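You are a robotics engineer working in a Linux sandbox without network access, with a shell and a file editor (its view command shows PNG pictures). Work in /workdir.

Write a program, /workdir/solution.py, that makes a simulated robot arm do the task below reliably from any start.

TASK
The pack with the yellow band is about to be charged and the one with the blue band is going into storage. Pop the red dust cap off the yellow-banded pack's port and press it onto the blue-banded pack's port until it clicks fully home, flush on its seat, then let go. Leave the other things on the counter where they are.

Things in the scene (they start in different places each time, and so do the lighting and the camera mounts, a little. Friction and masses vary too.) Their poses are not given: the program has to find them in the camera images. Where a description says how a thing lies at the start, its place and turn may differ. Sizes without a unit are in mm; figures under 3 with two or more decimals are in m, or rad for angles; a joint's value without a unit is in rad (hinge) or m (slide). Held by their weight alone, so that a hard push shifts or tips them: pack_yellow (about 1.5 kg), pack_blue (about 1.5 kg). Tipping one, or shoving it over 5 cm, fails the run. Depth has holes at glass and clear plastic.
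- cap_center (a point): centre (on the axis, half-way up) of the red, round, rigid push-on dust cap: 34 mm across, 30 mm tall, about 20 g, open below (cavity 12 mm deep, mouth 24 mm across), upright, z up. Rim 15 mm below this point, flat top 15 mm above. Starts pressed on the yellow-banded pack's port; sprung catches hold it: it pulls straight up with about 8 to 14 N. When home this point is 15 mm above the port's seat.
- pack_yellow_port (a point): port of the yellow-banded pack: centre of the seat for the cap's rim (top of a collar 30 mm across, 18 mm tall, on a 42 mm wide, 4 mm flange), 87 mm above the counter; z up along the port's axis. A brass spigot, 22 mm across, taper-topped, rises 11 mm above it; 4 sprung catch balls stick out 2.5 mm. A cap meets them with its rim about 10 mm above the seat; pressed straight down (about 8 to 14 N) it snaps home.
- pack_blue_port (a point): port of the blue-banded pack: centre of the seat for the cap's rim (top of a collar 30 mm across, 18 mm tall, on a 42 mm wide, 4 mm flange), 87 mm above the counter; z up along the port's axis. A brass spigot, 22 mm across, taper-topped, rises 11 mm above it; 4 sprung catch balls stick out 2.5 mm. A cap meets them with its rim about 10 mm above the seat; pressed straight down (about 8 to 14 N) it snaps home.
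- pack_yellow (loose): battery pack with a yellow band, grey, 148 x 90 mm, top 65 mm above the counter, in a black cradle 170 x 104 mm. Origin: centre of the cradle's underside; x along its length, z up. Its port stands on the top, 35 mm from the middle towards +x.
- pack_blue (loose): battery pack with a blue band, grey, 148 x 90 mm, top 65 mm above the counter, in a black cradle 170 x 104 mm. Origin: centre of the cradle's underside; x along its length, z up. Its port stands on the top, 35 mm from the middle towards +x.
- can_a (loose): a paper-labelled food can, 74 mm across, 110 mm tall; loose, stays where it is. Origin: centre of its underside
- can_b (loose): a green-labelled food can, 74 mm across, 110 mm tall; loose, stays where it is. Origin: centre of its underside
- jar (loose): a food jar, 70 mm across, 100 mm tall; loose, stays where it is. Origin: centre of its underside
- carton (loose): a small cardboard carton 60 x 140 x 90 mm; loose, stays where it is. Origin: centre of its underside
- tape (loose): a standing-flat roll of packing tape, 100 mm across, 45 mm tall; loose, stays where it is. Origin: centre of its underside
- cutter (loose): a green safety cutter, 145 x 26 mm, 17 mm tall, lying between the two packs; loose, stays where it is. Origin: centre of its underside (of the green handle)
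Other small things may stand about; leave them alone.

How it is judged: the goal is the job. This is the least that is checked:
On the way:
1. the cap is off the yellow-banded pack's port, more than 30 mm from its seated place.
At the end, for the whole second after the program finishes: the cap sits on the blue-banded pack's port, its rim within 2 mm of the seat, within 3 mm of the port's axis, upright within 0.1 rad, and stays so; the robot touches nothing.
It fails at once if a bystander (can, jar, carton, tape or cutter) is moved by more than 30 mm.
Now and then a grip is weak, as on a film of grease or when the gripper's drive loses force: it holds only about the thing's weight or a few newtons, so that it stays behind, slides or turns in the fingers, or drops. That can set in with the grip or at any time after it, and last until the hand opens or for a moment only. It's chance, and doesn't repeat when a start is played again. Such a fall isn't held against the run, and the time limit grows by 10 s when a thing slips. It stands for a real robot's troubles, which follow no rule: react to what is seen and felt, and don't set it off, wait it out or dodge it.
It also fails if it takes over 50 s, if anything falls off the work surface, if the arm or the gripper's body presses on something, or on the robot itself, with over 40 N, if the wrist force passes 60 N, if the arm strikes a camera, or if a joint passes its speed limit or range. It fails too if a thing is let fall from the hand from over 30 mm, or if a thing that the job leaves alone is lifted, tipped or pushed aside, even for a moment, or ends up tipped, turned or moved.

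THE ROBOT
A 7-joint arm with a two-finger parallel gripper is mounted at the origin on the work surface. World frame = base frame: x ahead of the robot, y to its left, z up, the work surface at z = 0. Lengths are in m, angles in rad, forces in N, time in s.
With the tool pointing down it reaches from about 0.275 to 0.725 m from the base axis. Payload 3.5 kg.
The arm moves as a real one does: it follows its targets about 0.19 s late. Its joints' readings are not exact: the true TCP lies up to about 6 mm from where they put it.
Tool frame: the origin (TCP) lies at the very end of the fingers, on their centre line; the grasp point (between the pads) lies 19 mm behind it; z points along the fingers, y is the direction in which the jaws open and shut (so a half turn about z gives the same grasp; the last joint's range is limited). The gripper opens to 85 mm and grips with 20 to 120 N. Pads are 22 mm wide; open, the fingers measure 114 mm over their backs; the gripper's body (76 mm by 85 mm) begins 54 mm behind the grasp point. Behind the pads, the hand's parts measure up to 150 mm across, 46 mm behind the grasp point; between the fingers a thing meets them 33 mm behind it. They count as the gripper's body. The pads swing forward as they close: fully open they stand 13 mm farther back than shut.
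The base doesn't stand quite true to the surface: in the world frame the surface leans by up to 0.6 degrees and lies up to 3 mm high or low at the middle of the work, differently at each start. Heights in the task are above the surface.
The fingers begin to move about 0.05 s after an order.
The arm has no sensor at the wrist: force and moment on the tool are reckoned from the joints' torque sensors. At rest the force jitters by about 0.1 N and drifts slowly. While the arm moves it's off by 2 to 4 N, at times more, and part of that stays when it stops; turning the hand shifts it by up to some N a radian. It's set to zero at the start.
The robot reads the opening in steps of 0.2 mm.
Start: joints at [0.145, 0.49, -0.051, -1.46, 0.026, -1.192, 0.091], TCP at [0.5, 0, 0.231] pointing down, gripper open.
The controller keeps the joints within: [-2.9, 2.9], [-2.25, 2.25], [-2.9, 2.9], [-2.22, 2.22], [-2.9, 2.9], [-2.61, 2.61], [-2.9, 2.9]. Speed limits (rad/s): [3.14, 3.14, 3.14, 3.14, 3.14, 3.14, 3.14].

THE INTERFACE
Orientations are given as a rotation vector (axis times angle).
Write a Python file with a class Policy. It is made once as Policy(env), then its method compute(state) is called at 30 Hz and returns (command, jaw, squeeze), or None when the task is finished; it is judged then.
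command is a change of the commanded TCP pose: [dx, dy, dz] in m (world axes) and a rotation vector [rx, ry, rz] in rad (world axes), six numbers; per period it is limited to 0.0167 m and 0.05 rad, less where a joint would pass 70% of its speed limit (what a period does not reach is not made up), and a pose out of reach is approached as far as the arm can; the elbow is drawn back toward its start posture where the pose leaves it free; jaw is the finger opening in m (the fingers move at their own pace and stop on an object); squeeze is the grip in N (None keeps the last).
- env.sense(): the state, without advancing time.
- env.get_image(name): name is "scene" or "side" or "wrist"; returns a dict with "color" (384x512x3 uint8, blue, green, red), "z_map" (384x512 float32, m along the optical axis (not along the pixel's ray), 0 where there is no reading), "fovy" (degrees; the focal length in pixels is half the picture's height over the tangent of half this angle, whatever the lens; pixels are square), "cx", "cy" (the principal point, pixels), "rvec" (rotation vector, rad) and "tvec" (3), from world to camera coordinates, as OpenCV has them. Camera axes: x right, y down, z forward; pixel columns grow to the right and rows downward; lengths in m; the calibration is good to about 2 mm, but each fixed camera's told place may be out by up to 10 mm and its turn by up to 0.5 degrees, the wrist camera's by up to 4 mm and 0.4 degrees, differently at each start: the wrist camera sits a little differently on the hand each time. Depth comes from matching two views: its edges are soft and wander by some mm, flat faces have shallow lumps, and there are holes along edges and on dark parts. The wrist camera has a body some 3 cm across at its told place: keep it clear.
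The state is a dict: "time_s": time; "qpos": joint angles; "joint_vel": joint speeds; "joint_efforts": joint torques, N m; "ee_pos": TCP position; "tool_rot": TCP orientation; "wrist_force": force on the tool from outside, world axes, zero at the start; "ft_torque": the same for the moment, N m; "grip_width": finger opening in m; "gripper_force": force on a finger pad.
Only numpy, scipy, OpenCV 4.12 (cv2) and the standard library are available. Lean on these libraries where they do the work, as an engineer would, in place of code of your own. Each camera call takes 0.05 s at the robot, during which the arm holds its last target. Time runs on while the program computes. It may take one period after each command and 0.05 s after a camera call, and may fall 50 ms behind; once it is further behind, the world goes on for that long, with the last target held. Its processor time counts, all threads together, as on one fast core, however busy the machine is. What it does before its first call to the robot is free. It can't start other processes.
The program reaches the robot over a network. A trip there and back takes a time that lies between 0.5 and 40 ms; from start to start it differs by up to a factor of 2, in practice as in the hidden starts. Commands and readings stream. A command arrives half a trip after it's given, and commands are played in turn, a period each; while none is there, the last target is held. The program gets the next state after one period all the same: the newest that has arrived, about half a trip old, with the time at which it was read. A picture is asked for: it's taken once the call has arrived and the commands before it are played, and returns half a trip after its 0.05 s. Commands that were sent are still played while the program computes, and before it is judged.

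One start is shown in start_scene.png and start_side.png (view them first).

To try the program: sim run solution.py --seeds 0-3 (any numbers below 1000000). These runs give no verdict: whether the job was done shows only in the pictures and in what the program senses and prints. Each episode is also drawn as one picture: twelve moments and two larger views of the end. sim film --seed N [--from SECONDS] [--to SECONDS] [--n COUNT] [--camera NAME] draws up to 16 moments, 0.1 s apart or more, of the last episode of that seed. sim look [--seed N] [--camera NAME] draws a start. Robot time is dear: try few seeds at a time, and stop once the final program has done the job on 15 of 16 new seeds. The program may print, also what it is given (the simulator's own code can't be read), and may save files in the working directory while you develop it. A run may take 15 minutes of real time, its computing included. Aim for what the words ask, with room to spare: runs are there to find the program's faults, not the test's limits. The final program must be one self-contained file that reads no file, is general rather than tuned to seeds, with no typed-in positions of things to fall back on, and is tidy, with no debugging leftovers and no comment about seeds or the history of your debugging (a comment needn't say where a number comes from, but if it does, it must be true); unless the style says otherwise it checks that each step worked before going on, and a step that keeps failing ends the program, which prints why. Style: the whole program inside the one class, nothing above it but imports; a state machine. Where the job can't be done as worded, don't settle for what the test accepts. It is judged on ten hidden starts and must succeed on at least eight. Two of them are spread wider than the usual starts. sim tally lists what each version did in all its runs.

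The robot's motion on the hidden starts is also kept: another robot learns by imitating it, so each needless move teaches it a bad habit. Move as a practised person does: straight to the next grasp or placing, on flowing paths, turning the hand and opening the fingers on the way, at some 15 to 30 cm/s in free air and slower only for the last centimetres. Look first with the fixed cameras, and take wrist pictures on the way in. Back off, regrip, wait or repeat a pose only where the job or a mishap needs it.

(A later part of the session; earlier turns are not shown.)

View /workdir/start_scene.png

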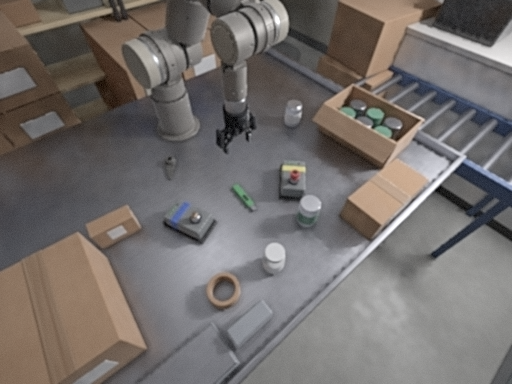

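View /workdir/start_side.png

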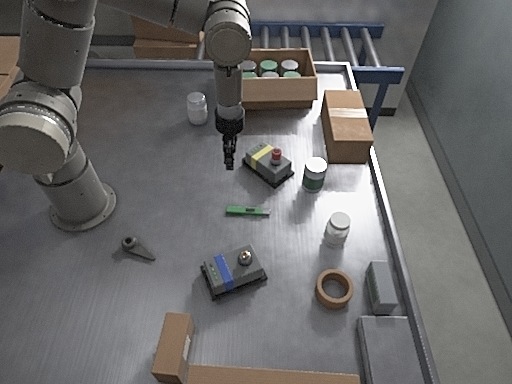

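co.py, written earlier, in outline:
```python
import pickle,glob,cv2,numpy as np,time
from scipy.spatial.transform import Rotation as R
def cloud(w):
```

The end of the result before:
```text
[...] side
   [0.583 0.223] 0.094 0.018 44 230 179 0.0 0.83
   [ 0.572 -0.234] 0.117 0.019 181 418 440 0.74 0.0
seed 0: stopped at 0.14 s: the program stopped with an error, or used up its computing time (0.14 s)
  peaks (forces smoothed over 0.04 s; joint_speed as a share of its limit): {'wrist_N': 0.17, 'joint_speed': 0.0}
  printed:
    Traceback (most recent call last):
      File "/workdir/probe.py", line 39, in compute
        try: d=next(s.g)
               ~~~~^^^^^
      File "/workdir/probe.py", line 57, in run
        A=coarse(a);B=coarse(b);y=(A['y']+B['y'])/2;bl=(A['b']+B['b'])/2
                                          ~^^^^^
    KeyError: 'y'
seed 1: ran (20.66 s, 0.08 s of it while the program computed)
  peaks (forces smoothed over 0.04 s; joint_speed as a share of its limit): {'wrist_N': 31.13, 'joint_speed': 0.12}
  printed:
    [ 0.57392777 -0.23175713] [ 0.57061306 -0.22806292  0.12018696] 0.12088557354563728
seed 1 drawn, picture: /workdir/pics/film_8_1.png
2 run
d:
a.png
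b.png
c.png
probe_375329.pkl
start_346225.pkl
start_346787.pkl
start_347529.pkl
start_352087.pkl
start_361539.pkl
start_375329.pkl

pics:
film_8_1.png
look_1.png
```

```bash
cd /workdir; cat > v3.py <<'E'
from co import *
import sys
log,im=pickle.load(open(sys.argv[1],'rb'))
t=[]
for tag,i,a,b in im:
    c=i['color'].copy();cv2.putText(c,tag,(5,20),0,.7,(0,255,255),2);t.append(c)
    Rc=R.from_rotvec(i['rvec']).as_matrix();cc=-Rc.T@i['tvec']
    print(tag,[(round(s['time_s'],3),(R.from_rotvec(s['tool_rot']).inv().apply(cc-s['ee_pos'])*1e3).round(1)) for s in(a,b)])
while len(t)%4:t.append(t[0]*0)
cv2.imwrite('d/a.png',np.vstack([np.hstack(t[k:k+4]) for k in range(0,len(t),4)]))
for k,(st,c,tag) in enumerate(log):
    if k%4==0 or tag in('pull','press'):print(k,tag,round(st['time_s'],2),(c*1e3).round(1),((st['ee_pos']-c)*1e3).round(1),st['wrist_force'].round(1),round(st['grip_width']*1e3,1),round(st['gripper_force'],1),(R.from_rotvec(st['tool_rot']).as_matrix()[:2,2]*1e3).round(0))
E
python3 v3.py d/probe_375329.pkl
```

View /workdir/d/a.png

```text
b0.19mv [(1.708, array([  70.9,   -4.2, -141.4])), (1.775, array([  67.4,    5.6, -143.3]))]
b0.19 [(2.608, array([  70. ,   -1.7, -141.9])), (2.675, array([  70. ,   -1.6, -142. ]))]
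b0.15mv [(2.875, array([  70.2,   -2. , -140.8])), (2.942, array([  69.8,   -1.1, -147.5]))]
b0.15 [(3.542, array([  70. ,   -1.7, -141.8])), (3.608, array([  70. ,   -1.7, -142.1]))]
b0.125mv [(3.775, array([  70.1,   -1.7, -141.4])), (3.842, array([  69.8,   -1.7, -144.7]))]
b0.125 [(4.442, array([  70. ,   -1.7, -141.9])), (4.508, array([  70. ,   -1.7, -142. ]))]
y0.19mv [(7.775, array([  70. ,    0.5, -141.9])), (7.842, array([  70. ,   -8.3, -142. ]))]
y0.19 [(8.908, array([  70. ,   -1.7, -141.9])), (8.975, array([  70. ,   -1.8, -141.9]))]
y0.15mv [(9.175, array([  70.2,   -1.7, -140.9])), (9.242, array([  69.7,   -1.6, -147.6]))]
y0.15 [(9.842, array([  70. ,   -1.7, -141.8])), (9.908, array([  70. ,   -1.6, -142.1]))]
y0.13mv [(10.075, array([  70.1,   -1.7, -141.5])), (10.15, array([  69.7,   -1.6, -144.8]))]
y0.13 [(10.75, array([  70. ,   -1.7, -141.9])), (10.817, array([  70. ,   -1.7, -141.9]))]
down [(11.85, array([  70. ,   -1.7, -141.9])), (11.917, array([  70. ,   -1.7, -142. ]))]
closed [(12.75, array([  70. ,   -1.7, -141.9])), (12.817, array([  70. ,   -1.7, -141.9]))]
held [(14.717, array([  70. ,   -1.7, -141.9])), (14.783, array([  70. ,   -1.7, -141.9]))]
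held2 [(15.483, array([  70. ,   -1.7, -142. ])), (15.55, array([  69.9,   -1.8, -141.8]))]
held3 [(16.383, array([  70. ,   -1.8, -141.8])), (16.45, array([  70. ,   -1.6, -142.3]))]
pressed [(17.95, array([  70. ,   -1.7, -141.9])), (18.017, array([  70. ,   -1.7, -141.9]))]
open [(18.517, array([  70. ,   -1.7, -141.9])), (18.583, array([  70. ,   -1.6, -142.1]))]
left [(19.283, array([  69.9,   -1.7, -142. ])), (19.35, array([  70. ,   -1.8, -141.7]))]
0 b0.19 0.0 [5.001e+02 2.000e-01 2.310e+02] [-1.   0.9 -3.8] [0. 0. 0.] 85.5 0.0 [-8.  1.]
4 b0.19 0.34 [501.9   5.3 230. ] [-2.8 -4.1 -2.9] [-0.2  0.1  0.1] 77.7 0.0 [-8.  1.]
8 b0.19 0.47 [506.   16.2 228.1] [ -5.8 -13.9  -0.2] [-0.3 -0.1  0.1] 60.4 0.0 [-6.  1.]
12 b0.19 0.61 [511.8  32.  225.2] [ -8.4 -23.4   4.1] [ 0.5 -1.1  0.3] 60.0 0.0 [-0.  0.]
16 b0.19 0.74 [519.   51.7 221.7] [-10.6 -30.1   6. ] [-0.8 -0.2 -0.4] 60.0 0.0 [1. 1.]
20 b0.19 0.88 [527.2  74.  217.6] [-12.9 -35.7   6.7] [-0.5  0.5  0. ] 60.0 0.0 [0. 0.]
24 b0.19 1.01 [536.1  98.1 213.3] [-14.3 -39.7   7.3] [-0.8  0.   0.7] 60.0 0.0 [-0.  0.]
28 b0.19 1.14 [545.2 122.8 208.8] [-15.2 -41.9   7.6] [0.5 0.3 0.4] 60.0 0.0 [-1.  0.]
32 b0.19 1.27 [554.1 147.1 204.4] [-15.4 -42.2   7.5] [0.5 0.5 0.5] 60.0 0.0 [-1. -0.]
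36 b0.19 1.41 [562.5 170.  200.3] [-15.  -40.6   7. ] [ 0.3 -0.5  0.8] 60.0 0.0 [-1. -0.]
40 b0.19 1.54 [570.  190.4 196.6] [-13.9 -37.1   6.1] [1.2 0.5 0.6] 60.0 0.0 [-2. -0.]
44 b0.19 1.68 [576.2 207.2 193.6] [-12.2 -31.8   4.8] [ 0.6  0.4 -0.1] 60.0 0.0 [-2. -0.]
48 b0.19 1.88 [580.7 219.5 191.4] [ -7.8 -17.7   1.6] [-0.7  0.9 -0.4] 60.0 0.0 [-3.  0.]
52 b0.19 2.01 [583.2 226.1 190.2] [ -5.7 -15.4   2.4] [0.3 0.2 1.1] 60.0 0.0 [-1. -1.]
56 b0.19 2.14 [583.5 227.  190. ] [-2.5 -6.3  1.1] [-0.2  0.3 -0.4] 60.0 0.0 [-0.  0.]
60 b0.19 2.27 [583.5 227.  190. ] [-0.9 -1.9  0.2] [ 0.1  0.4 -0.6] 60.0 0.0 [-1.  0.]
64 b0.19 2.41 [583.5 227.  190. ] [-0.2 -1.   0.4] [-0.1  0.7 -0.7] 60.0 0.0 [-0. -0.]
68 b0.19 2.54 [583.5 227.  190. ] [-0.  -0.5  0.5] [-0.4  0.7 -0.8] 60.0 0.0 [ 0. -0.]
72 b0.15 2.74 [583.5 227.  179.6] [-0.  -0.  10.8] [-0.4  0.8 -1. ] 60.0 0.0 [ 0. -0.]
76 b0.15 2.88 [583.5 227.  155. ] [ 1.5  0.8 33.5] [-0.1  0.7  1.1] 60.0 0.0 [4. 2.]
80 b0.15 3.08 [583.5 227.  150. ] [-0.7 -0.2 13.8] [-0.2  0.9  0.6] 60.0 0.0 [-3. -2.]
84 b0.15 3.21 [583.5 227.  150. ] [-0.5 -0.1  4. ] [ 0.7  0.8 -0. ] 60.0 0.0 [-2. -1.]
88 b0.15 3.34 [583.5 227.  150. ] [0.1 0.1 1.7] [0.1 1.  0.4] 60.0 0.0 [-0. -0.]
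92 b0.15 3.48 [583.5 227.  150. ] [0.3 0.1 1.2] [0.2 1.1 0.8] 60.0 0.0 [1. 0.]
96 b0.125 3.67 [583.5 227.  142.1] [0.1 0.1 8.5] [0.4 1.3 0.4] 60.0 0.0 [0. 0.]
100 b0.125 3.88 [583.5 227.  126.1] [ 0.9  0.3 17.3] [0.2 1.7 0.5] 60.0 0.0 [2. 1.]
104 b0.125 4.01 [583.5 227.  125. ] [-0.5 -0.2  7.9] [-0.2  1.2  0.5] 60.0 0.0 [-2. -1.]
108 b0.125 4.14 [583.5 227.  125. ] [-0.6 -0.2  2. ] [ 0.2  1.6 -0.6] 60.0 0.0 [-2. -1.]
112 b0.125 4.28 [583.5 227.  125. ] [0.1 0.  1.1] [ 0.1  1.3 -0.3] 60.0 0.0 [-0. -0.]
116 b0.125 4.41 [583.5 227.  125. ] [0.1 0.1 0.8] [-0.3  1.4 -0.3] 60.0 0.0 [0. 0.]
120 b0.125 4.61 [583.5 227.  139.3] [  0.    0.1 -13.8] [-0.3  1.2 -0.6] 60.0 0.0 [0. 0.]
124 b0.125 4.74 [583.5 227.  165.7] [ -2.7  -1.4 -38.6] [-0.1  1.3 -2.8] 60.0 0.0 [-7. -4.]
128 b0.125 4.88 [583.5 227.  180. ] [ -1.7   0.3 -32.7] [1.  0.4 0.6] 60.0 0.0 [-5. -1.]
132 y0.19 5.01 [583.5 225.  180. ] [  0.2   3.1 -11. ] [ 0.4 -0.1  0.8] 60.0 0.0 [1. 1.]
136 y0.19 5.14 [583.3 219.1 180.2] [ 0.1  8.  -3.3] [0.9 1.5 1. ] 60.0 0.0 [1. 1.]
140 y0.19 5.28 [583.2 209.8 180.4] [ 0.7 13.9 -1.4] [1.1 2.1 0.6] 60.0 0.0 [1. 1.]
144 y0.19 5.41 [582.9 197.2 180.6] [ 0.2 19.5 -0.6] [0.3 1.5 1.2] 60.0 0.0 [-1. -1.]
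148 y0.19 5.54 [582.6 181.8 181. ] [ 0.5 24.  -0.5] [0.9 1.3 0.4] 60.0 0.0 [-1. -1.]
152 y0.19 5.67 [582.2 163.9 181.4] [ 0.7 28.6 -0.3] [-0.3  1.8  0.4] 60.0 0.0 [-0. -0.]
156 y0.19 5.81 [581.8 143.7 181.8] [ 0.9 32.7 -0.3] [0.1 0.3 0.1] 60.0 0.0 [-0. -0.]
160 y0.19 5.94 [581.3 121.7 182.3] [ 1.  36.3 -0.3] [-0.3  1.6  0.3] 60.0 0.0 [ 0. -0.]
164 y0.19 6.08 [580.8  98.  182.8] [ 1.1 39.4 -0.4] [0.8 1.2 0.6] 60.0 0.0 [ 0. -0.]
168 y0.19 6.21 [580.3  73.2 183.4] [ 1.2 41.9 -0.4] [-0.9  1.5  0.1] 60.0 0.0 [ 0. -0.]
172 y0.19 6.34 [579.8  47.4 183.9] [ 1.3 43.8 -0.5] [-0.8  1.2 -0.6] 60.0 0.0 [ 0. -0.]
176 y0.19 6.47 [579.2  21.  184.5] [ 1.4 45.2 -0.4] [ 1.5  1.  -0.8] 60.0 0.0 [ 0. -0.]
180 y0.19 6.61 [578.7  -5.7 185.1] [ 1.4 46.  -0.4] [ 1.   1.3 -0.3] 60.0 0.0 [ 0. -0.]
184 y0.19 6.74 [578.1 -32.4 185.7] [ 1.4 46.3 -0.4] [0.5 0.8 0.3] 60.0 0.0 [ 0. -0.]
188 y0.19 6.88 [577.5 -58.7 186.2] [ 1.4 45.9 -0.4] [1.1 1.6 0.1] 60.0 0.0 [ 1. -0.]
192 y0.19 7.01 [577.  -84.3 186.8] [ 0.6 45.1 -0.8] [1.2 0.9 0.3] 60.0 0.0 [ 0. -0.]
196 y0.19 7.14 [ 576.5 -108.8  187.3] [ 0.8 43.4  0.7] [-0.2  0.7  0.7] 60.0 0.0 [ 3. -0.]
200 y0.19 7.28 [ 576.  -132.1  187.8] [ 0.2 40.9  0.7] [0.2 0.5 0.2] 60.0 0.0 [2. 0.]
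204 y0.19 7.41 [ 575.6 -153.7  188.3] [ 0.1 38.6  0.6] [-0.1  0.7  0.8] 60.0 0.0 [2. 0.]
208 y0.19 7.54 [ 575.1 -173.3  188.7] [-0.1 35.4  0.7] [-0.4  1.5  0.1] 60.0 0.0 [2. 0.]
212 y0.19 7.67 [ 574.8 -190.7  189.1] [ 0.2 31.9  0.5] [1.2 0.6 0.1] 60.0 0.0 [ 1. -0.]
216 y0.19 7.88 [ 574.5 -205.4  189.4] [ 0.3 19.6 -0.2] [1.2 0.5 0.1] 60.0 0.0 [0. 0.]
220 y0.19 8.01 [ 574.2 -217.2  189.7] [ 0.4 20.5 -0.3] [1.5 0.6 0.6] 60.0 0.0 [-0.  0.]
224 y0.19 8.14 [ 574.1 -225.7  189.9] [ 0.5 17.7 -0.1] [1.1 1.4 1.2] 60.0 0.0 [-0.  0.]
228 y0.19 8.28 [ 574.  -230.6  190. ] [ 0.3 11.9 -0.1] [-0.1  0.8  0.5] 60.0 0.0 [-0. -0.]
232 y0.19 8.41 [ 573.9 -231.8  190. ] [ 0.1  5.6 -0. ] [0.1 0.9 0.4] 60.0 0.0 [-0.  0.]
236 y0.19 8.54 [ 573.9 -231.8  190. ] [-0.   1.8  0.1] [-0.2  0.8  0.4] 60.0 0.0 [-0.  0.]
240 y0.19 8.68 [ 573.9 -231.8  190. ] [0.1 0.9 0.3] [-0.3  1.   0.5] 60.0 0.0 [-0.  0.]
244 y0.19 8.81 [ 573.9 -231.8  190. ] [0.1 0.6 0.2] [-0.3  1.2  0.6] 60.0 0.0 [-0.  0.]
248 y0.15 9.01 [ 573.9 -231.8  185. ] [0.1 0.2 5.2] [-0.4  1.2  0.5] 60.0 0.0 [-0.  0.]
252 y0.15 9.14 [ 573.9 -231.8  160.4] [ 0.8 -0.1 29.5] [-0.7  0.9  1.9] 60.0 0.0 [ 2. -1.]
256 y0.15 9.34 [ 573.9 -231.8  150. ] [-0.8 -0.6 17.4] [-0.4  1.4  0.1] 60.0 0.0 [-3.  0.]
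260 y0.15 9.47 [ 573.9 -231.8  150. ] [-0.7 -0.5  5.7] [ 0.7  0.2 -0.4] 60.0 0.0 [-3.  0.]
264 y0.15 9.61 [ 573.9 -231.8  150. ] [-0.2 -0.2  1.9] [0.5 0.9 0.8] 60.0 0.0 [-1.  0.]
268 y0.15 9.74 [ 573.9 -231.8  150. ] [ 0.3 -0.2  1.4] [0.6 0.9 1.3] 60.0 0.0 [ 1. -1.]
272 y0.13 9.94 [ 573.9 -231.8  146.9] [ 0.  -0.1  3.8] [0.  0.8 1. ] 60.0 0.0 [ 0. -0.]
276 y0.13 10.07 [ 573.9 -231.8  133.1] [ 0.4 -0.2 16.8] [0.3 0.5 1.7] 60.0 0.0 [ 1. -1.]
280 y0.13 10.28 [ 573.9 -231.8  130. ] [-0.4  0.5  7.8] [0.7 0.2 0.4] 60.0 0.0 [-1.  1.]
284 y0.13 10.42 [ 573.9 -231.8  130. ] [-0.4  0.2  2.3] [0.8 0.2 0.3] 60.0 0.0 [-1.  1.]
288 y0.13 10.55 [ 573.9 -231.8  130. ] [-0.1  0.2  0.9] [1.  0.8 0.9] 60.0 0.0 [-0.  0.]
292 y0.13 10.68 [ 573.9 -231.8  130. ] [0.1 0.1 0.7] [1.1 0.7 0.8] 60.0 0.0 [0. 0.]
296 down 10.88 [ 573.7 -231.5  127.7] [ 0.2 -0.1  2.9] [1.4 0.7 0.9] 60.0 0.0 [0. 0.]
300 down 11.02 [ 572.9 -230.6  119.2] [ 1.2 -1.  10.6] [1.5 0.9 1.2] 60.0 0.0 [1. 0.]
304 down 11.15 [ 571.9 -229.5  108.3] [ 2.  -1.6 16.4] [1.5 0.3 0.4] 60.0 0.0 [1. 0.]
308 down 11.28 [ 571.  -228.5   98.9] [ 1.6 -2.  16.8] [ 0.6 -0.6  0.3] 60.0 0.0 [-0. -1.]
312 down 11.42 [ 570.6 -228.1   94.9] [ 0.7 -1.4 10.8] [1.3 0.2 0.4] 60.0 0.0 [-1. -1.]
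316 down 11.55 [ 570.6 -228.1   94.9] [-0.1 -0.2  3.6] [1.3 0.2 0.4] 60.0 0.0 [-2.  0.]
320 down 11.68 [ 570.6 -228.1   94.9] [ 0.  -0.1  1.3] [ 1.  -0.1  0.1] 60.0 0.0 [-1. -0.]
324 down 11.82 [ 570.6 -228.1   94.9] [ 0.2 -0.2  1. ] [ 0.9 -0.1 -0. ] 60.0 0.0 [ 0. -0.]
328 close 12.02 [ 570.6 -228.1   94.9] [ 0.1 -0.1  0.5] [ 1.1 -0.4 -0.2] 56.5 0.0 [ 0. -0.]
332 close 12.15 [ 570.6 -228.1   94.9] [ 0.  -0.1  0.4] [ 1.  -0.3  0. ] 36.7 0.2 [ 0. -0.]
336 close 12.28 [ 570.6 -228.1   94.9] [ 0.2 -0.4  0.7] [ 0.7 -1.5  2.6] 32.6 40.1 [ 1. -1.]
340 close 12.42 [ 570.6 -228.1   94.9] [ 0.1 -0.4  0.7] [ 0.3 -1.1  4.1] 32.6 40.1 [ 1. -1.]
344 close 12.55 [ 570.6 -228.1   94.9] [ 0.2 -0.4  0.7] [ 0.5 -1.   4.1] 32.6 40.1 [ 1. -1.]
348 close 12.68 [ 570.6 -228.1   94.9] [ 0.1 -0.4  0.7] [ 1.3 -1.1  4.7] 32.6 40.2 [ 1. -1.]
350 pull 12.75 [ 570.6 -228.1   94.9] [ 0.1 -0.4  0.6] [ 1.3 -1.1  4.8] 32.6 40.2 [ 1. -1.]
351 pull 12.85 [ 570.6 -228.1   95.1] [ 0.1 -0.4  0.4] [ 1.6 -1.1  5. ] 32.6 40.2 [ 1. -1.]
352 pull 12.88 [ 570.6 -228.1   95.4] [ 0.1 -0.4  0.1] [ 1.6 -1.2  5. ] 32.6 40.2 [ 1. -1.]
353 pull 12.92 [ 570.6 -228.1   95.8] [ 0.1 -0.4 -0.2] [ 1.6 -1.2  5.1] 32.6 40.2 [ 1. -1.]
354 pull 12.95 [ 570.6 -228.1   96.3] [ 0.1 -0.4 -0.7] [ 1.6 -1.1  5.1] 32.6 40.2 [ 1. -1.]
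355 pull 12.98 [ 570.6 -228.1   96.8] [ 0.1 -0.4 -1.3] [ 1.7 -1.2  5.1] 32.6 40.2 [ 1. -1.]
356 pull 13.02 [ 570.6 -228.1   97.5] [ 0.1 -0.4 -1.9] [ 1.7 -1.2  5.1] 32.6 40.2 [ 1. -1.]
357 pull 13.05 [ 570.6 -228.1   98.2] [ 0.1 -0.4 -2.7] [ 1.6 -1.2  5.1] 32.6 40.2 [ 1. -1.]
358 pull 13.08 [ 570.6 -228.1   99. ] [ 0.1 -0.4 -3.5] [ 1.7 -1.2  5.1] 32.6 40.2 [ 1. -1.]
359 pull 13.12 [ 570.6 -228.1   99.9] [ 0.1 -0.4 -4.4] [ 2.2 -1.5  4.4] 32.6 40.2 [ 0. -1.]
360 pull 13.15 [ 570.6 -228.1  100.9] [-0.2 -0.3 -5.3] [ 2.6 -2.3  4.2] 32.6 40.1 [-0. -1.]
361 pull 13.18 [ 570.6 -228.1  101.9] [-0.5 -0.3 -6.3] [ 3.5 -3.1  3.3] 32.6 40.1 [-1. -0.]
362 pull 13.22 [ 570.6 -228.1  103. ] [-0.9 -0.  -7.4] [ 3.5 -2.9  3.3] 32.6 40.1 [-2.  0.]
363 pull 13.25 [ 570.6 -228.1  104.1] [-1.5  0.4 -8.5] [ 3.2 -1.9  0.2] 32.6 39.8 [-4.  1.]
364 pull 13.28 [ 570.6 -228.1  105.3] [-2.2  1.1 -9.5] [ 2.1 -0.9 -1.6] 32.6 39.8 [-6.  2.]
365 pull 13.32 [ 570.6 -228.1  106.5] [ -2.5   1.5 -10.1] [ 1.7 -0.8 -3.9] 32.6 40.0 [-7.  3.]
366 pull 13.35 [ 570.6 -228.1  107.7] [ -2.6   1.7 -10.5] [ 1.4 -1.1 -6.5] 32.6 40.3 [-7.  3.]
367 pull 13.38 [ 570.6 -228.1  109. ] [ -2.7   1.9 -10.8] [ 0.6  0.1 -8.5] 32.6 40.5 [-8.  3.]
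368 pull 13.42 [ 570.6 -228.1  110.3] [ -2.6   1.9 -10.9] [-0.2 -0.1 -6.2] 32.6 40.6 [-7.  3.]
369 pull 13.45 [ 570.6 -228.1  111.6] [ -2.3   1.8 -10.7] [-1.2  1.3 -1.6] 32.6 40.9 [-7.  3.]
370 pull 13.48 [ 570.6 -228.1  112.9] [-1.5  1.5 -9.9] [-0.9  2.6  1. ] 32.6 41.2 [-5.  2.]
371 pull 13.52 [ 570.6 -228.1  114.2] [-0.6  1.2 -9.1] [0.8 0.8 0.6] 32.6 41.2 [-2.  1.]
372 pull 13.55 [ 570.6 -228.1  115.6] [ 0.2  1.  -8.7] [1.8 1.4 0.2] 32.6 41.2 [-0.  1.]
373 pull 13.58 [ 570.6 -228.1  116.9] [ 0.5  0.8 -8.5] [ 0.8  0.6 -0.2] 32.6 41.2 [1. 0.]
374 pull 13.62 [ 570.6 -228.1  118.2] [ 0.5  0.7 -8.5] [ 0.7  0.6 -0.5] 32.6 41.2 [1. 0.]
375 pull 13.65 [ 570.6 -228.1  119.5] [ 0.3  0.6 -8.5] [ 1.   0.6 -0.6] 32.6 41.2 [1. 0.]
376 pull 13.68 [ 570.6 -228.1  120.8] [ 0.2  0.6 -8.6] [ 0.8  0.8 -0.4] 32.6 41.2 [0. 1.]
377 pull 13.72 [ 570.6 -228.1  122.1] [ 0.1  0.6 -8.7] [ 0.6  1.1 -0.9] 32.6 41.2 [0. 1.]
378 pull 13.75 [ 570.6 -228.1  123.3] [-0.   0.6 -8.8] [ 0.8  1.3 -0.9] 32.6 41.2 [-0.  1.]
379 pull 13.78 [ 570.6 -228.1  124.5] [ 0.   0.5 -8.7] [ 1.   1.1 -1.5] 32.6 41.2 [-0.  1.]
380 pull 13.82 [ 570.6 -228.1  125.7] [ 0.   0.5 -8.6] [ 1.5  1.  -1.5] 32.6 41.2 [-0.  1.]
381 pull 13.85 [ 570.6 -228.1  126.8] [ 0.   0.4 -8.4] [ 1.   1.6 -1.4] 32.6 41.2 [0. 1.]
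382 pull 13.88 [ 570.6 -228.1  127.9] [ 0.1  0.4 -8.1] [ 0.8  1.4 -1.6] 32.6 41.2 [0. 1.]
383 pull 13.92 [ 570.6 -228.1  128.9] [ 0.1  0.4 -7.9] [ 0.4  1.5 -1.9] 32.6 41.2 [0. 1.]
384 pull 13.95 [ 570.6 -228.1  129.8] [ 0.1  0.4 -7.6] [ 0.3  1.4 -1.7] 32.6 41.2 [0. 1.]
385 pull 13.98 [ 570.6 -228.1  130.7] [ 0.1  0.4 -7.3] [ 0.5  1.4 -1.3] 32.6 41.2 [0. 1.]
386 pull 14.02 [ 570.6 -228.1  131.5] [ 0.1  0.5 -6.9] [ 0.7  1.2 -1.2] 32.6 41.2 [0. 1.]
387 pull 14.05 [ 570.6 -228.1  132.3] [ 0.1  0.4 -6.5] [ 0.6  1.2 -0.8] 32.6 41.2 [0. 1.]
388 pull 14.08 [ 570.6 -228.1  132.9] [ 0.1  0.3 -6.1] [ 0.5  1.3 -0.8] 32.6 41.2 [0. 1.]
389 pull 14.12 [ 570.6 -228.1  133.5] [ 0.   0.2 -5.6] [ 0.6  1.3 -0.9] 32.6 41.2 [0. 1.]
390 pull 14.15 [ 570.6 -228.1  134. ] [ 0.1  0.2 -5.1] [ 0.6  1.2 -0.8] 32.6 41.2 [0. 0.]
391 pull 14.18 [ 570.6 -228.1  134.4] [ 0.1  0.2 -4.5] [ 1.   1.2 -0.8] 32.6 41.2 [0. 0.]
392 pull 14.22 [ 570.6 -228.1  134.7] [ 0.   0.1 -3.9] [ 1.1  1.5 -0.8] 32.6 41.2 [0. 0.]
393 pull 14.25 [ 570.6 -228.1  134.8] [ 0.1  0.1 -3.3] [ 0.9  1.3 -0.4] 32.6 41.2 [0. 0.]
394 pull 14.28 [ 570.6 -228.1  134.9] [ 0.1  0.1 -2.7] [ 0.3  1.3 -0.7] 32.6 41.2 [0. 0.]
395 pull 14.32 [ 570.6 -228.1  134.9] [ 0.1  0.1 -2. ] [ 0.3  1.3 -0.8] 32.6 41.2 [0. 0.]
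396 pull 14.35 [ 570.6 -228.1  134.9] [ 0.1  0.1 -1.5] [ 0.3  1.1 -0.6] 32.6 41.2 [0. 0.]
397 pull 14.38 [ 570.6 -228.1  134.9] [ 0.   0.1 -1.1] [-0.1  1.1 -0.9] 32.6 41.2 [0. 0.]
398 pull 14.42 [ 570.6 -228.1  134.9] [ 0.   0.1 -0.7] [-0.   1.1 -0.9] 32.6 41.2 [0. 0.]
399 pull 14.45 [ 570.6 -228.1  134.9] [ 0.   0.  -0.5] [-0.1  1.2 -1. ] 32.6 41.2 [0. 0.]
400 pull 14.48 [ 570.6 -228.1  134.9] [ 0.   0.1 -0.3] [-0.2  1.1 -1.1] 32.6 41.2 [0. 0.]
401 pull 14.52 [ 570.6 -228.1  134.9] [-0.   0.1 -0.2] [-0.1  1.2 -1. ] 32.6 41.2 [-0.  0.]
402 pull 14.55 [ 570.6 -228.1  134.9] [-0.   0.1 -0.1] [-0.1  1.2 -1.1] 32.6 41.2 [-0.  0.]
403 pull 14.58 [ 570.6 -228.1  134.9] [-0.1  0.1 -0. ] [-0.   1.3 -1.1] 32.6 41.2 [-0.  0.]
404 pull 14.62 [ 570.6 -228.1  134.9] [-0.1  0.1 -0. ] [ 0.   1.3 -1.2] 32.6 41.2 [-0.  0.]
405 pull 14.65 [ 570.6 -228.1  134.9] [-0.1  0.1  0. ] [ 0.   1.3 -1.1] 32.6 41.2 [-0.  0.]
406 pull 14.68 [ 570.6 -228.1  134.9] [-0.1  0.1  0. ] [ 0.   1.3 -1.1] 32.6 41.2 [-0.  0.]
408 up 14.82 [ 570.6 -228.1  139.9] [-0.   0.1 -4.9] [ 0.1  1.2 -1.1] 32.6 41.2 [-0.  0.]
412 up 14.95 [ 570.6 -228.1  164.5] [ -0.7   0.4 -28.4] [-0.1  1.3 -1.8] 32.6 41.2 [-2.  1.]
416 up 15.08 [ 570.6 -228.1  174.9] [ -0.9   0.4 -25.4] [ 0.2 -0.  -1.5] 32.6 41.1 [-3.  1.]
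420 up 15.22 [ 570.6 -228.1  174.9] [ 1.7 -0.8 -5.8] [0.7 0.3 0.2] 32.6 41.1 [ 5. -2.]
424 up 15.35 [ 570.6 -228.1  174.9] [ 0.6 -0.2 -1.2] [ 0.6  0.5 -1.3] 32.6 41.1 [ 2. -1.]
428 back 15.48 [ 570.6 -228.1  173.9] [-0.3  0.2  0. ] [ 0.8  0.4 -1.1] 32.6 41.1 [-1.  0.]
432 back 15.68 [ 570.6 -228.1  155.1] [-0.1  0.1 19.5] [ 0.5  0.4 -1.3] 32.6 41.1 [-1.  0.]
436 back 15.82 [ 570.6 -228.1  128.4] [ 3.2 -0.9 41.9] [0.4 1.2 0.8] 32.6 41.1 [ 9. -2.]
440 back 15.95 [ 570.6 -228.1  114.9] [ 0.9 -1.3 32.7] [-0.3  0.2 -0. ] 32.6 41.1 [ 3. -2.]
444 back 16.08 [ 570.6 -228.1  114.9] [-0.3 -0.6 11.4] [-0.  -0.4 -0.2] 32.6 41.1 [-2.  0.]
448 back 16.22 [ 570.6 -228.1  114.9] [-0.2 -0.5  3.6] [-0.1 -0.1  0.5] 32.6 41.1 [-1.  0.]
452 back 16.35 [ 570.6 -228.1  114.9] [ 0.6 -0.5  2.4] [-0.2  0.1  0.6] 32.6 41.1 [ 2. -1.]
453 press 16.38 [ 570.6 -228.1  114.4] [ 0.6 -0.4  2.6] [-0.2 -0.   0.6] 32.6 41.1 [ 2. -1.]
454 press 16.48 [ 570.6 -228.1  113.9] [ 0.4 -0.2  2.4] [-0.2 -0.   0.5] 32.6 41.1 [ 1. -1.]
455 press 16.52 [ 570.6 -228.1  113.4] [ 0.3 -0.1  2.7] [-0.3  0.1  0.6] 32.6 41.1 [ 1. -0.]
456 press 16.55 [ 570.6 -228.1  112.9] [ 0.3 -0.1  3. ] [-0.3  0.2  0.7] 32.6 41.1 [ 1. -0.]
457 press 16.58 [ 570.6 -228.1  112.4] [ 0.3 -0.1  3.3] [-0.2  0.1  0.8] 32.6 41.1 [ 1. -0.]
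458 press 16.62 [ 570.6 -228.1  111.9] [ 0.3 -0.1  3.6] [-0.3  0.4  0.9] 32.6 41.1 [ 1. -0.]
459 press 16.65 [ 570.6 -228.1  111.4] [ 0.3 -0.1  3.7] [-0.4  0.4  0.9] 32.6 41.1 [ 1. -0.]
460 press 16.68 [ 570.6 -228.1  110.9] [ 0.3 -0.1  3.8] [-0.5  0.2  1.1] 32.6 41.1 [ 1. -0.]
461 press 16.72 [ 570.6 -228.1  110.4] [ 0.2 -0.1  3.8] [-0.6  0.2  1.1] 32.6 41.1 [ 1. -0.]
462 press 16.75 [ 570.6 -228.1  109.9] [ 0.2 -0.   3.8] [-0.6  0.3  1.1] 32.6 41.1 [ 0. -0.]
463 press 16.78 [ 570.6 -228.1  109.4] [0.1 0.  3.8] [-0.4 -0.1  0.8] 32.6 41.1 [ 0. -0.]
464 press 16.82 [ 570.6 -228.1  108.9] [0.1 0.  3.7] [-0.6  0.   0.8] 32.6 41.1 [ 0. -0.]
465 press 16.85 [ 570.6 -228.1  108.4] [0.  0.  3.7] [-0.5  0.4  0.9] 32.6 41.1 [-0. -0.]
466 press 16.88 [ 570.6 -228.1  107.9] [0.  0.  3.7] [-0.4  0.3  0.7] 32.6 41.1 [-0. -0.]
467 press 16.92 [ 570.6 -228.1  107.4] [0.  0.  3.7] [-0.4  0.2  0.7] 32.6 41.1 [-0. -0.]
468 press 16.95 [ 570.6 -228.1  106.9] [0.  0.  3.7] [-0.7  0.3  0.7] 32.6 41.1 [-0.  0.]
469 press 16.98 [ 570.6 -228.1  106.4] [-0.   0.   3.7] [-0.8  0.   0.9] 32.6 41.1 [-0.  0.]
470 press 17.02 [ 570.6 -228.1  105.9] [0.  0.  3.8] [-0.7 -0.   0.8] 32.6 41.1 [-0. -0.]
471 press 17.05 [ 570.6 -228.1  105.4] [-0.   0.   3.8] [-0.5  0.2  1. ] 32.6 41.1 [-0.  0.]
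472 press 17.08 [ 570.6 -228.1  104.9] [-0.   0.   3.8] [-0.4  0.1  0.8] 32.6 41.1 [-0.  0.]
473 press 17.12 [ 570.6 -228.1  104.4] [0.  0.  3.8] [-0.5  0.3  0.8] 32.6 41.1 [-0.  0.]
474 press 17.15 [ 570.6 -228.1  103.9] [0.  0.  3.8] [-0.5  0.7  1. ] 32.6 41.1 [-0.  0.]
475 press 17.18 [ 570.6 -228.1  103.4] [-0.   0.   3.8] [-0.6  0.9  1. ] 32.6 41.1 [-0.  0.]
476 press 17.22 [ 570.6 -228.1  102.9] [-0.   0.   3.8] [-0.6  1.   0.9] 32.6 41.1 [-0.  0.]
477 press 17.25 [ 570.6 -228.1  102.4] [-0.   0.   3.8] [-0.5  1.1  2.3] 32.6 41.2 [-0.  0.]
478 press 17.28 [ 570.6 -228.1  101.9] [ 0.1 -0.   4. ] [-0.8  1.6  6. ] 32.6 41.6 [ 0. -0.]
479 press 17.32 [ 570.6 -228.1  101.4] [ 0.2 -0.1  4.3] [-1.3  2.1  7.9] 32.6 41.8 [ 1. -0.]
480 press 17.35 [ 570.6 -228.1  100.9] [ 0.3 -0.1  4.6] [-1.6  2.6 10.6] 32.6 42.0 [ 1. -0.]
481 press 17.38 [ 570.6 -228.1  100.4] [ 0.4 -0.1  4.9] [-2.   3.3 13.7] 32.6 42.3 [ 1. -1.]
482 press 17.42 [ 570.6 -228.1   99.9] [ 0.6 -0.1  5.3] [-2.5  3.9 16.3] 32.6 42.6 [ 1. -1.]
483 press 17.45 [ 570.6 -228.1   99.4] [ 0.7 -0.2  5.7] [-2.7  4.6 18.8] 32.6 42.8 [ 2. -1.]
484 press 17.48 [ 570.6 -228.1   98.9] [ 0.9 -0.2  6. ] [-3.   5.1 21.8] 32.6 43.1 [ 2. -1.]
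485 press 17.52 [ 570.6 -228.1   98.4] [ 1.  -0.2  6.3] [-3.5  5.5 24.5] 32.6 43.4 [ 3. -1.]
488 hold 17.62 [ 570.6 -228.1   98.4] [ 1.4 -0.2  5.7] [-4.6  7.7 31.6] 32.6 44.1 [ 3. -2.]
492 hold 17.75 [ 570.6 -228.1   98.4] [0.  0.4 2. ] [-0.9  2.4  1.7] 32.6 41.9 [ 0. -0.]
496 hold 17.88 [ 570.6 -228.1   98.4] [-0.6  0.7 -0.5] [-0.7  2.  -2.5] 32.6 41.3 [-2.  1.]
500 open 18.08 [ 570.6 -228.1   98.4] [-0.6  0.7 -0.5] [-0.7  2.2 -3.4] 32.6 41.3 [-2.  1.]
504 open 18.22 [ 570.6 -228.1   98.4] [-0.   0.3  0.1] [0.4 1.1 1.7] 50.8 0.0 [-0.  0.]
508 open 18.35 [ 570.6 -228.1   98.4] [-0.   0.2  0.1] [0.3 0.8 1.6] 60.0 0.0 [-0. -0.]
512 open 18.48 [ 570.6 -228.1   98.4] [-0.2  0.3 -0.1] [0.1 0.9 1.2] 60.0 0.0 [-1.  0.]
516 leave 18.68 [ 570.6 -228.1  113.4] [ -0.1   0.3 -15. ] [0.3 0.8 1.2] 60.0 0.0 [-0.  0.]
520 leave 18.82 [ 570.6 -228.1  139.3] [ -1.5   0.4 -36.9] [ 0.2  1.  -1.4] 60.0 0.0 [-5.  1.]
524 leave 18.95 [ 570.6 -228.1  148.4] [ -0.6  -1.1 -25.4] [ 0.7 -1.  -0.2] 60.0 0.0 [-1. -1.]
528 leave 19.08 [ 570.6 -228.1  148.4] [ 1.4 -1.1 -6.3] [ 0.6 -0.7  0.6] 60.0 0.0 [ 5. -2.]
532 leave 19.22 [ 570.6 -228.1  148.4] [ 0.3  0.1 -1.9] [ 0.5 -0.2  0. ] 60.0 0.0 [2. 0.]
```

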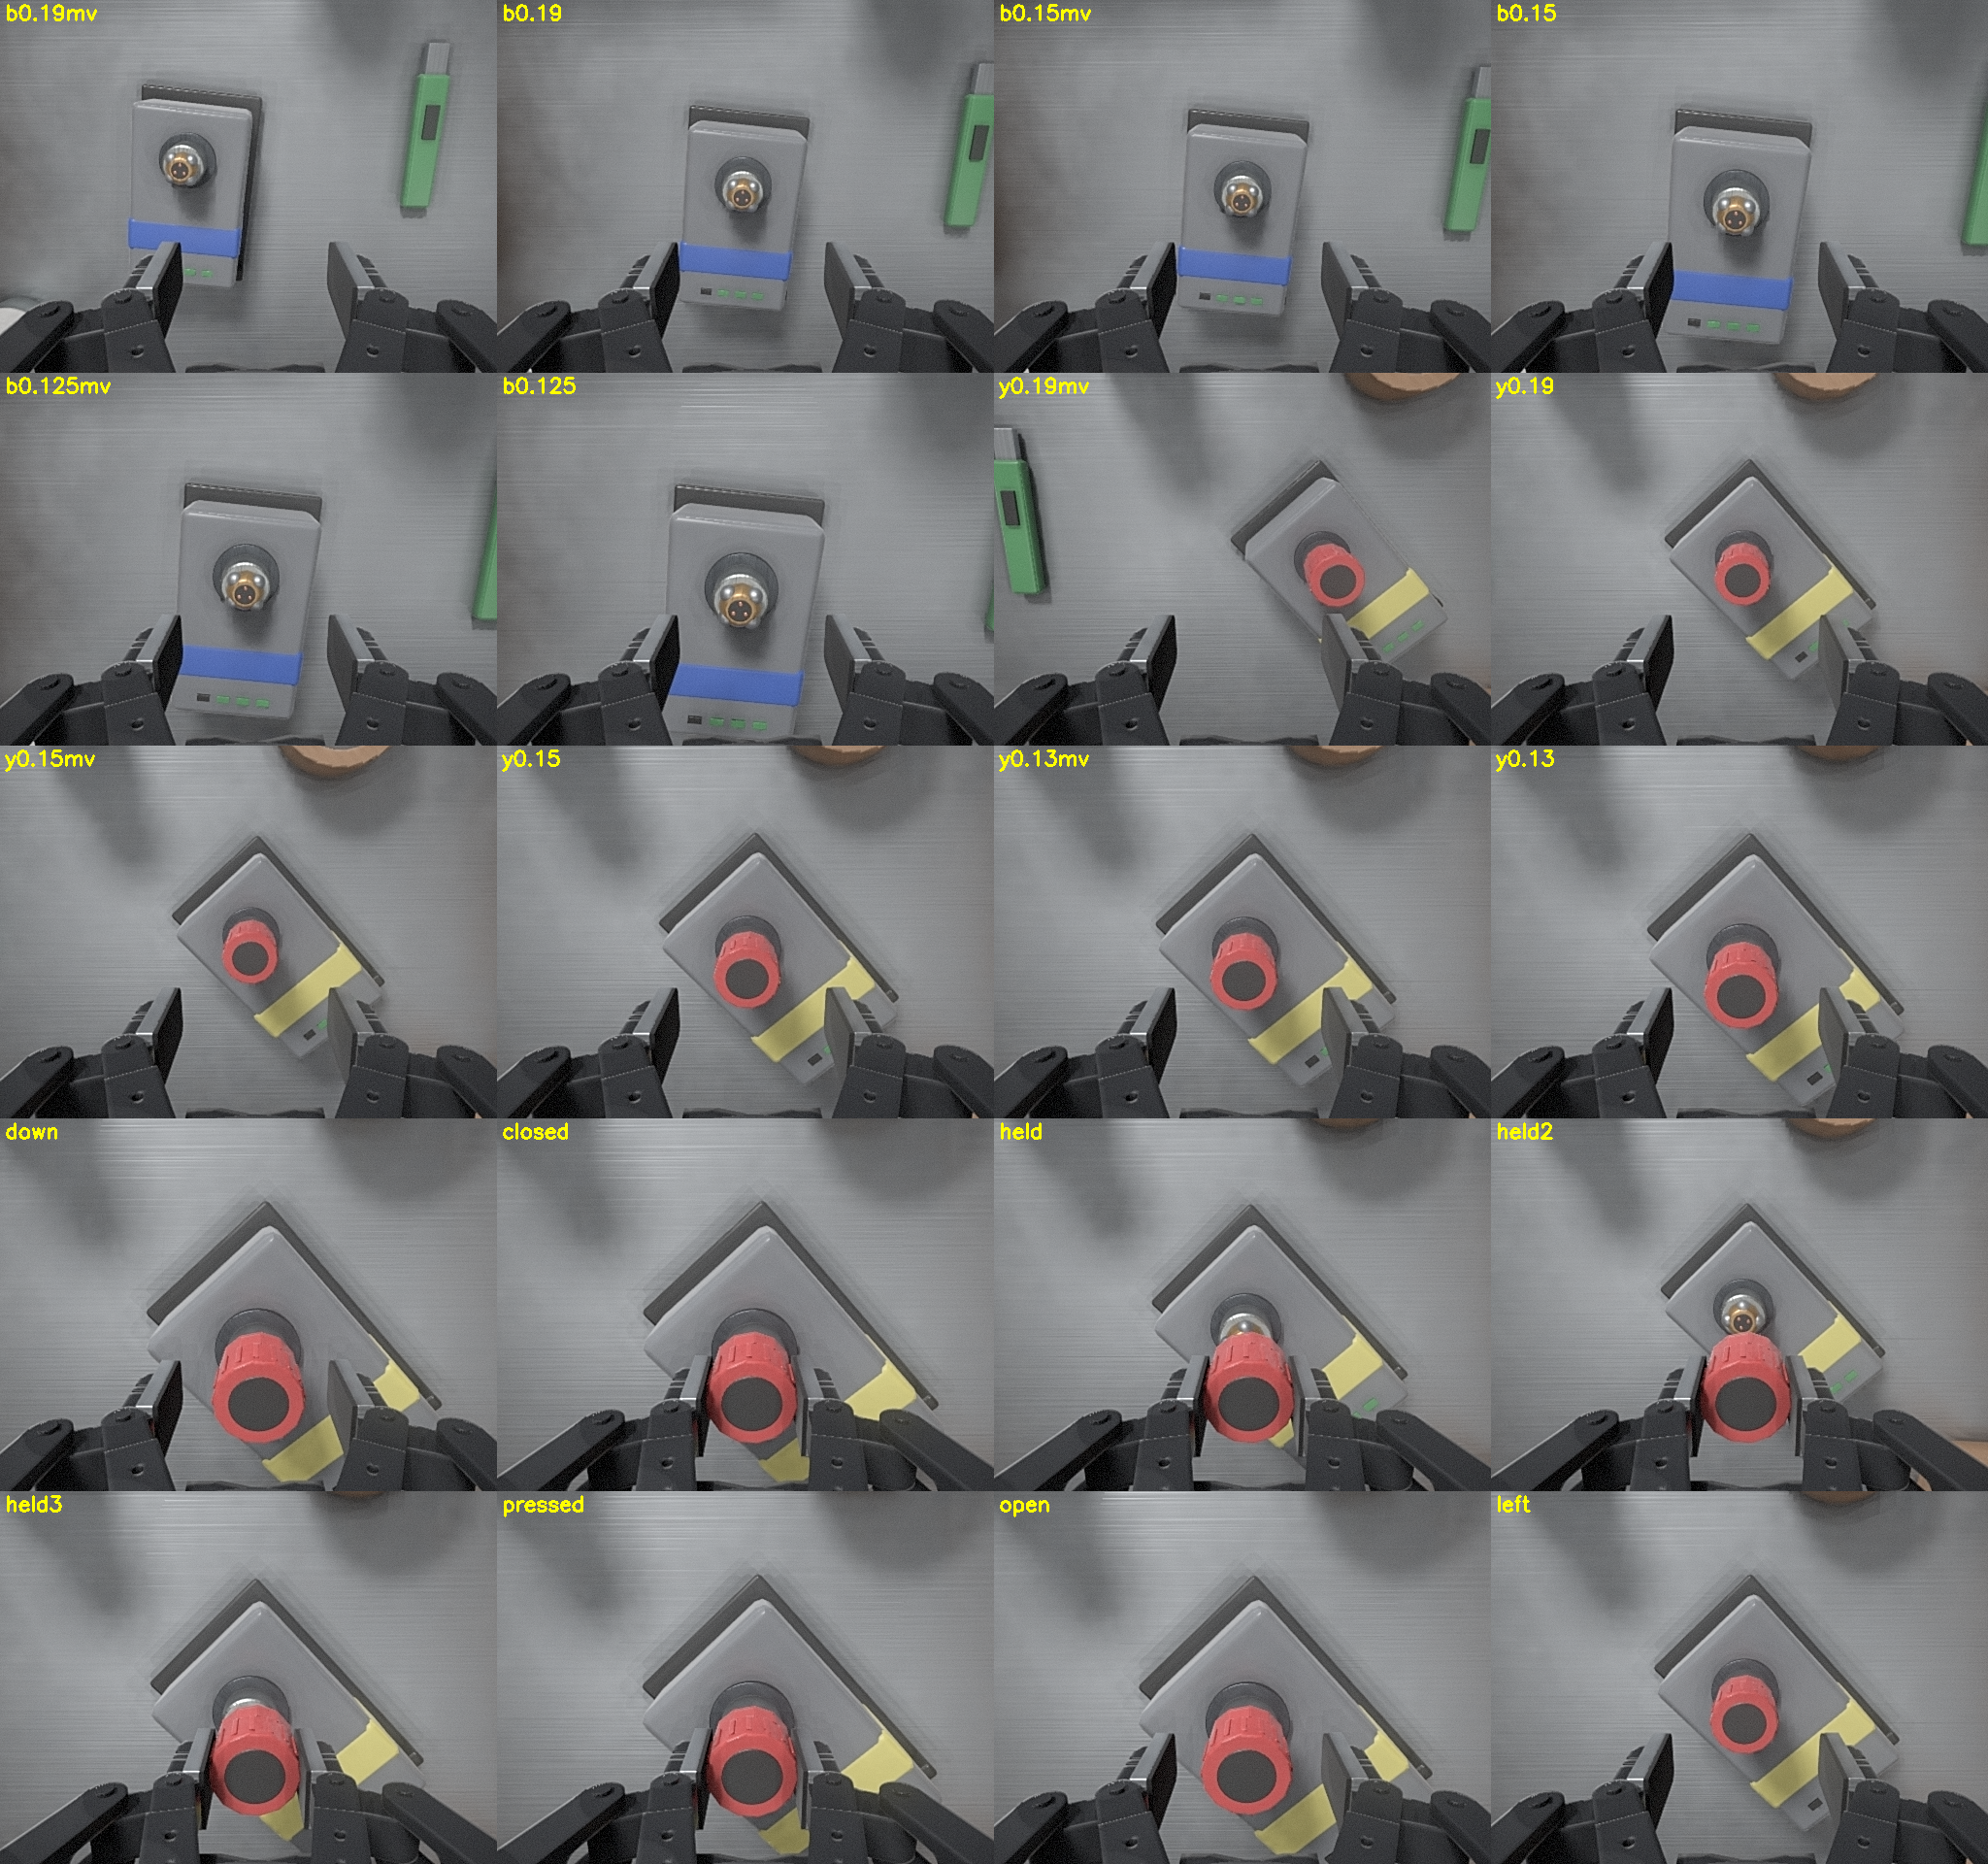

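```bash
cd /workdir; cat > v4.py <<'E'
from co import *
log,im=pickle.load(open('d/probe_375329.pkl','rb'))
I={t:i for t,i,a,b in im}
r=[[],[]]
for t,(u,v) in {'b0.19':(254,192),'b0.125':(250,225),'held2':(258,225),'held':(256,265)}.items():
    w=I[t];s=64 if t!='b0.19' else 48
    r[0].append(cv2.resize(w['color'][v-s:v+s,u-s:u+s],(480,480),interpolation=cv2.INTER_CUBIC))
    W=cloud(w);c=cv2.applyColorMap(np.clip((W[...,2]-.06)/(.05 if t!='held' else .11)*255,0,255).astype(np.uint8),cv2.COLORMAP_TURBO);c[w['z_map']==0]=0
    r[1].append(cv2.resize(c[v-s:v+s,u-s:u+s],(480,480),interpolation=0))
cv2.imwrite('d/a.png',np.vstack([np.hstack(x) for x in r]))
np.set_printoptions(suppress=True,precision=2)
for t,w,a,b in im:
    W=cloud(w);lab=cv2.cvtColor(w['color'],cv2.COLOR_BGR2LAB)
    red=(lab[...,1]>145).astype(np.uint8)
    cs,hi=cv2.findContours(red,cv2.RETR_CCOMP,cv2.CHAIN_APPROX_NONE)
    Rc=R.from_rotvec(w['rvec']).as_matrix();cc=-Rc.T@w['tvec'];f=192/np.tan(np.radians(w['fovy'])/2)
    top=W[(abs(W[...,2]-.067)<.008)&(w['z_map']>0)];tz=np.median(top[:,2])
    for k,c in enumerate(cs):
        if hi[0][k][3]>=0 and cv2.contourArea(c)>300:
            m=np.zeros_like(red);cv2.drawContours(m,[c],0,1,-1);q=W[(m>0)&(w['z_map']>0)]
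            pl=np.linalg.lstsq(np.c_[q[:,:2]-q[:,:2].mean(0),np.ones(len(q))],q[:,2],rcond=None)[0]
            ray=np.c_[(c[:,0,0]-w['cx'])/f,(c[:,0,1]-w['cy'])/f,np.ones(len(c))]@Rc
            p=cc+ray*((pl[2]-cc[2])/ray[:,2])[:,None]
            e=cv2.fitEllipse((p[:,:2]*1e3).astype(np.float32))
            print(t,np.array(e[0]),np.array(e[1]),'z',round(pl[2]*1e3,2),'slope',pl[:2],'packtop',round(tz*1e3,2),'rel',(np.r_[e[0],pl[2]*1e3]-a['ee_pos']*1e3))
    if t[0]=='b':print(t,'packtop',tz*1e3)
E
python3 v4.py
```

View /workdir/d/a.png

```text
b0.19mv packtop 68.72168239341984
b0.19 packtop 68.71605436042744
b0.15mv packtop 68.68658016586117
b0.15 packtop 68.72006238308883
b0.125mv packtop 68.71713259618245
b0.125 packtop 68.74527292224938
y0.19mv [ 570.   -227.49] [21.41 21.94] z 121.12 slope [ 0.01 -0.  ] packtop 68.8 rel [ -5.04 -54.74 -68.22]
y0.19 [ 569.63 -227.64] [21.4  21.86] z 121.31 slope [0.01 0.  ] packtop 68.98 rel [ -4.4    3.79 -68.91]
y0.15mv [ 569.66 -227.64] [21.41 21.85] z 121.29 slope [0.01 0.  ] packtop 68.99 rel [ -5.99   4.49 -67.44]
y0.15 [ 569.77 -227.7 ] [21.55 21.86] z 121.34 slope [-0. -0.] packtop 68.97 rel [ -4.31   4.23 -29.66]
y0.13mv [ 569.75 -227.72] [21.52 21.85] z 121.36 slope [ 0. -0.] packtop 68.96 rel [ -4.54   4.23 -28.55]
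y0.13 [ 569.84 -227.75] [21.6  21.94] z 121.38 slope [-0.   -0.01] packtop 68.95 rel [-4.2   3.85 -9.26]
down [ 569.95 -227.8 ] [21.65 22.03] z 121.39 slope [0. 0.] packtop 68.91 rel [-0.89  0.42 25.63]
closed [ 570.04 -226.6 ] [21.89 21.99] z 121.37 slope [ 0. -0.] packtop 68.85 rel [-0.71  1.84 25.83]
held [ 569.84 -226.19] [21.88 22.09] z 160.8 slope [0. 0.] packtop 68.88 rel [-0.69  1.81 25.82]
held2 [ 569.66 -226.12] [21.92 22.11] z 199.79 slope [0. 0.] packtop 68.87 rel [-0.64  1.79 25.89]
held3 [ 570.48 -226.6 ] [21.87 22.01] z 142.64 slope [ 0. -0.] packtop 68.86 rel [-0.75  1.9  25.64]
pressed [ 569.4  -225.63] [21.87 22.32] z 123.99 slope [-0.02  0.01] packtop 68.86 rel [-0.57  1.69 26.12]
open [ 568.3  -225.27] [21.61 22.01] z 121.4 slope [ 0. -0.] packtop 68.92 rel [-2.21  2.57 22.96]
left [ 568.12 -225.14] [21.55 21.88] z 121.35 slope [-0.   -0.01] packtop 68.96 rel [ -2.2    2.55 -25.33]
```

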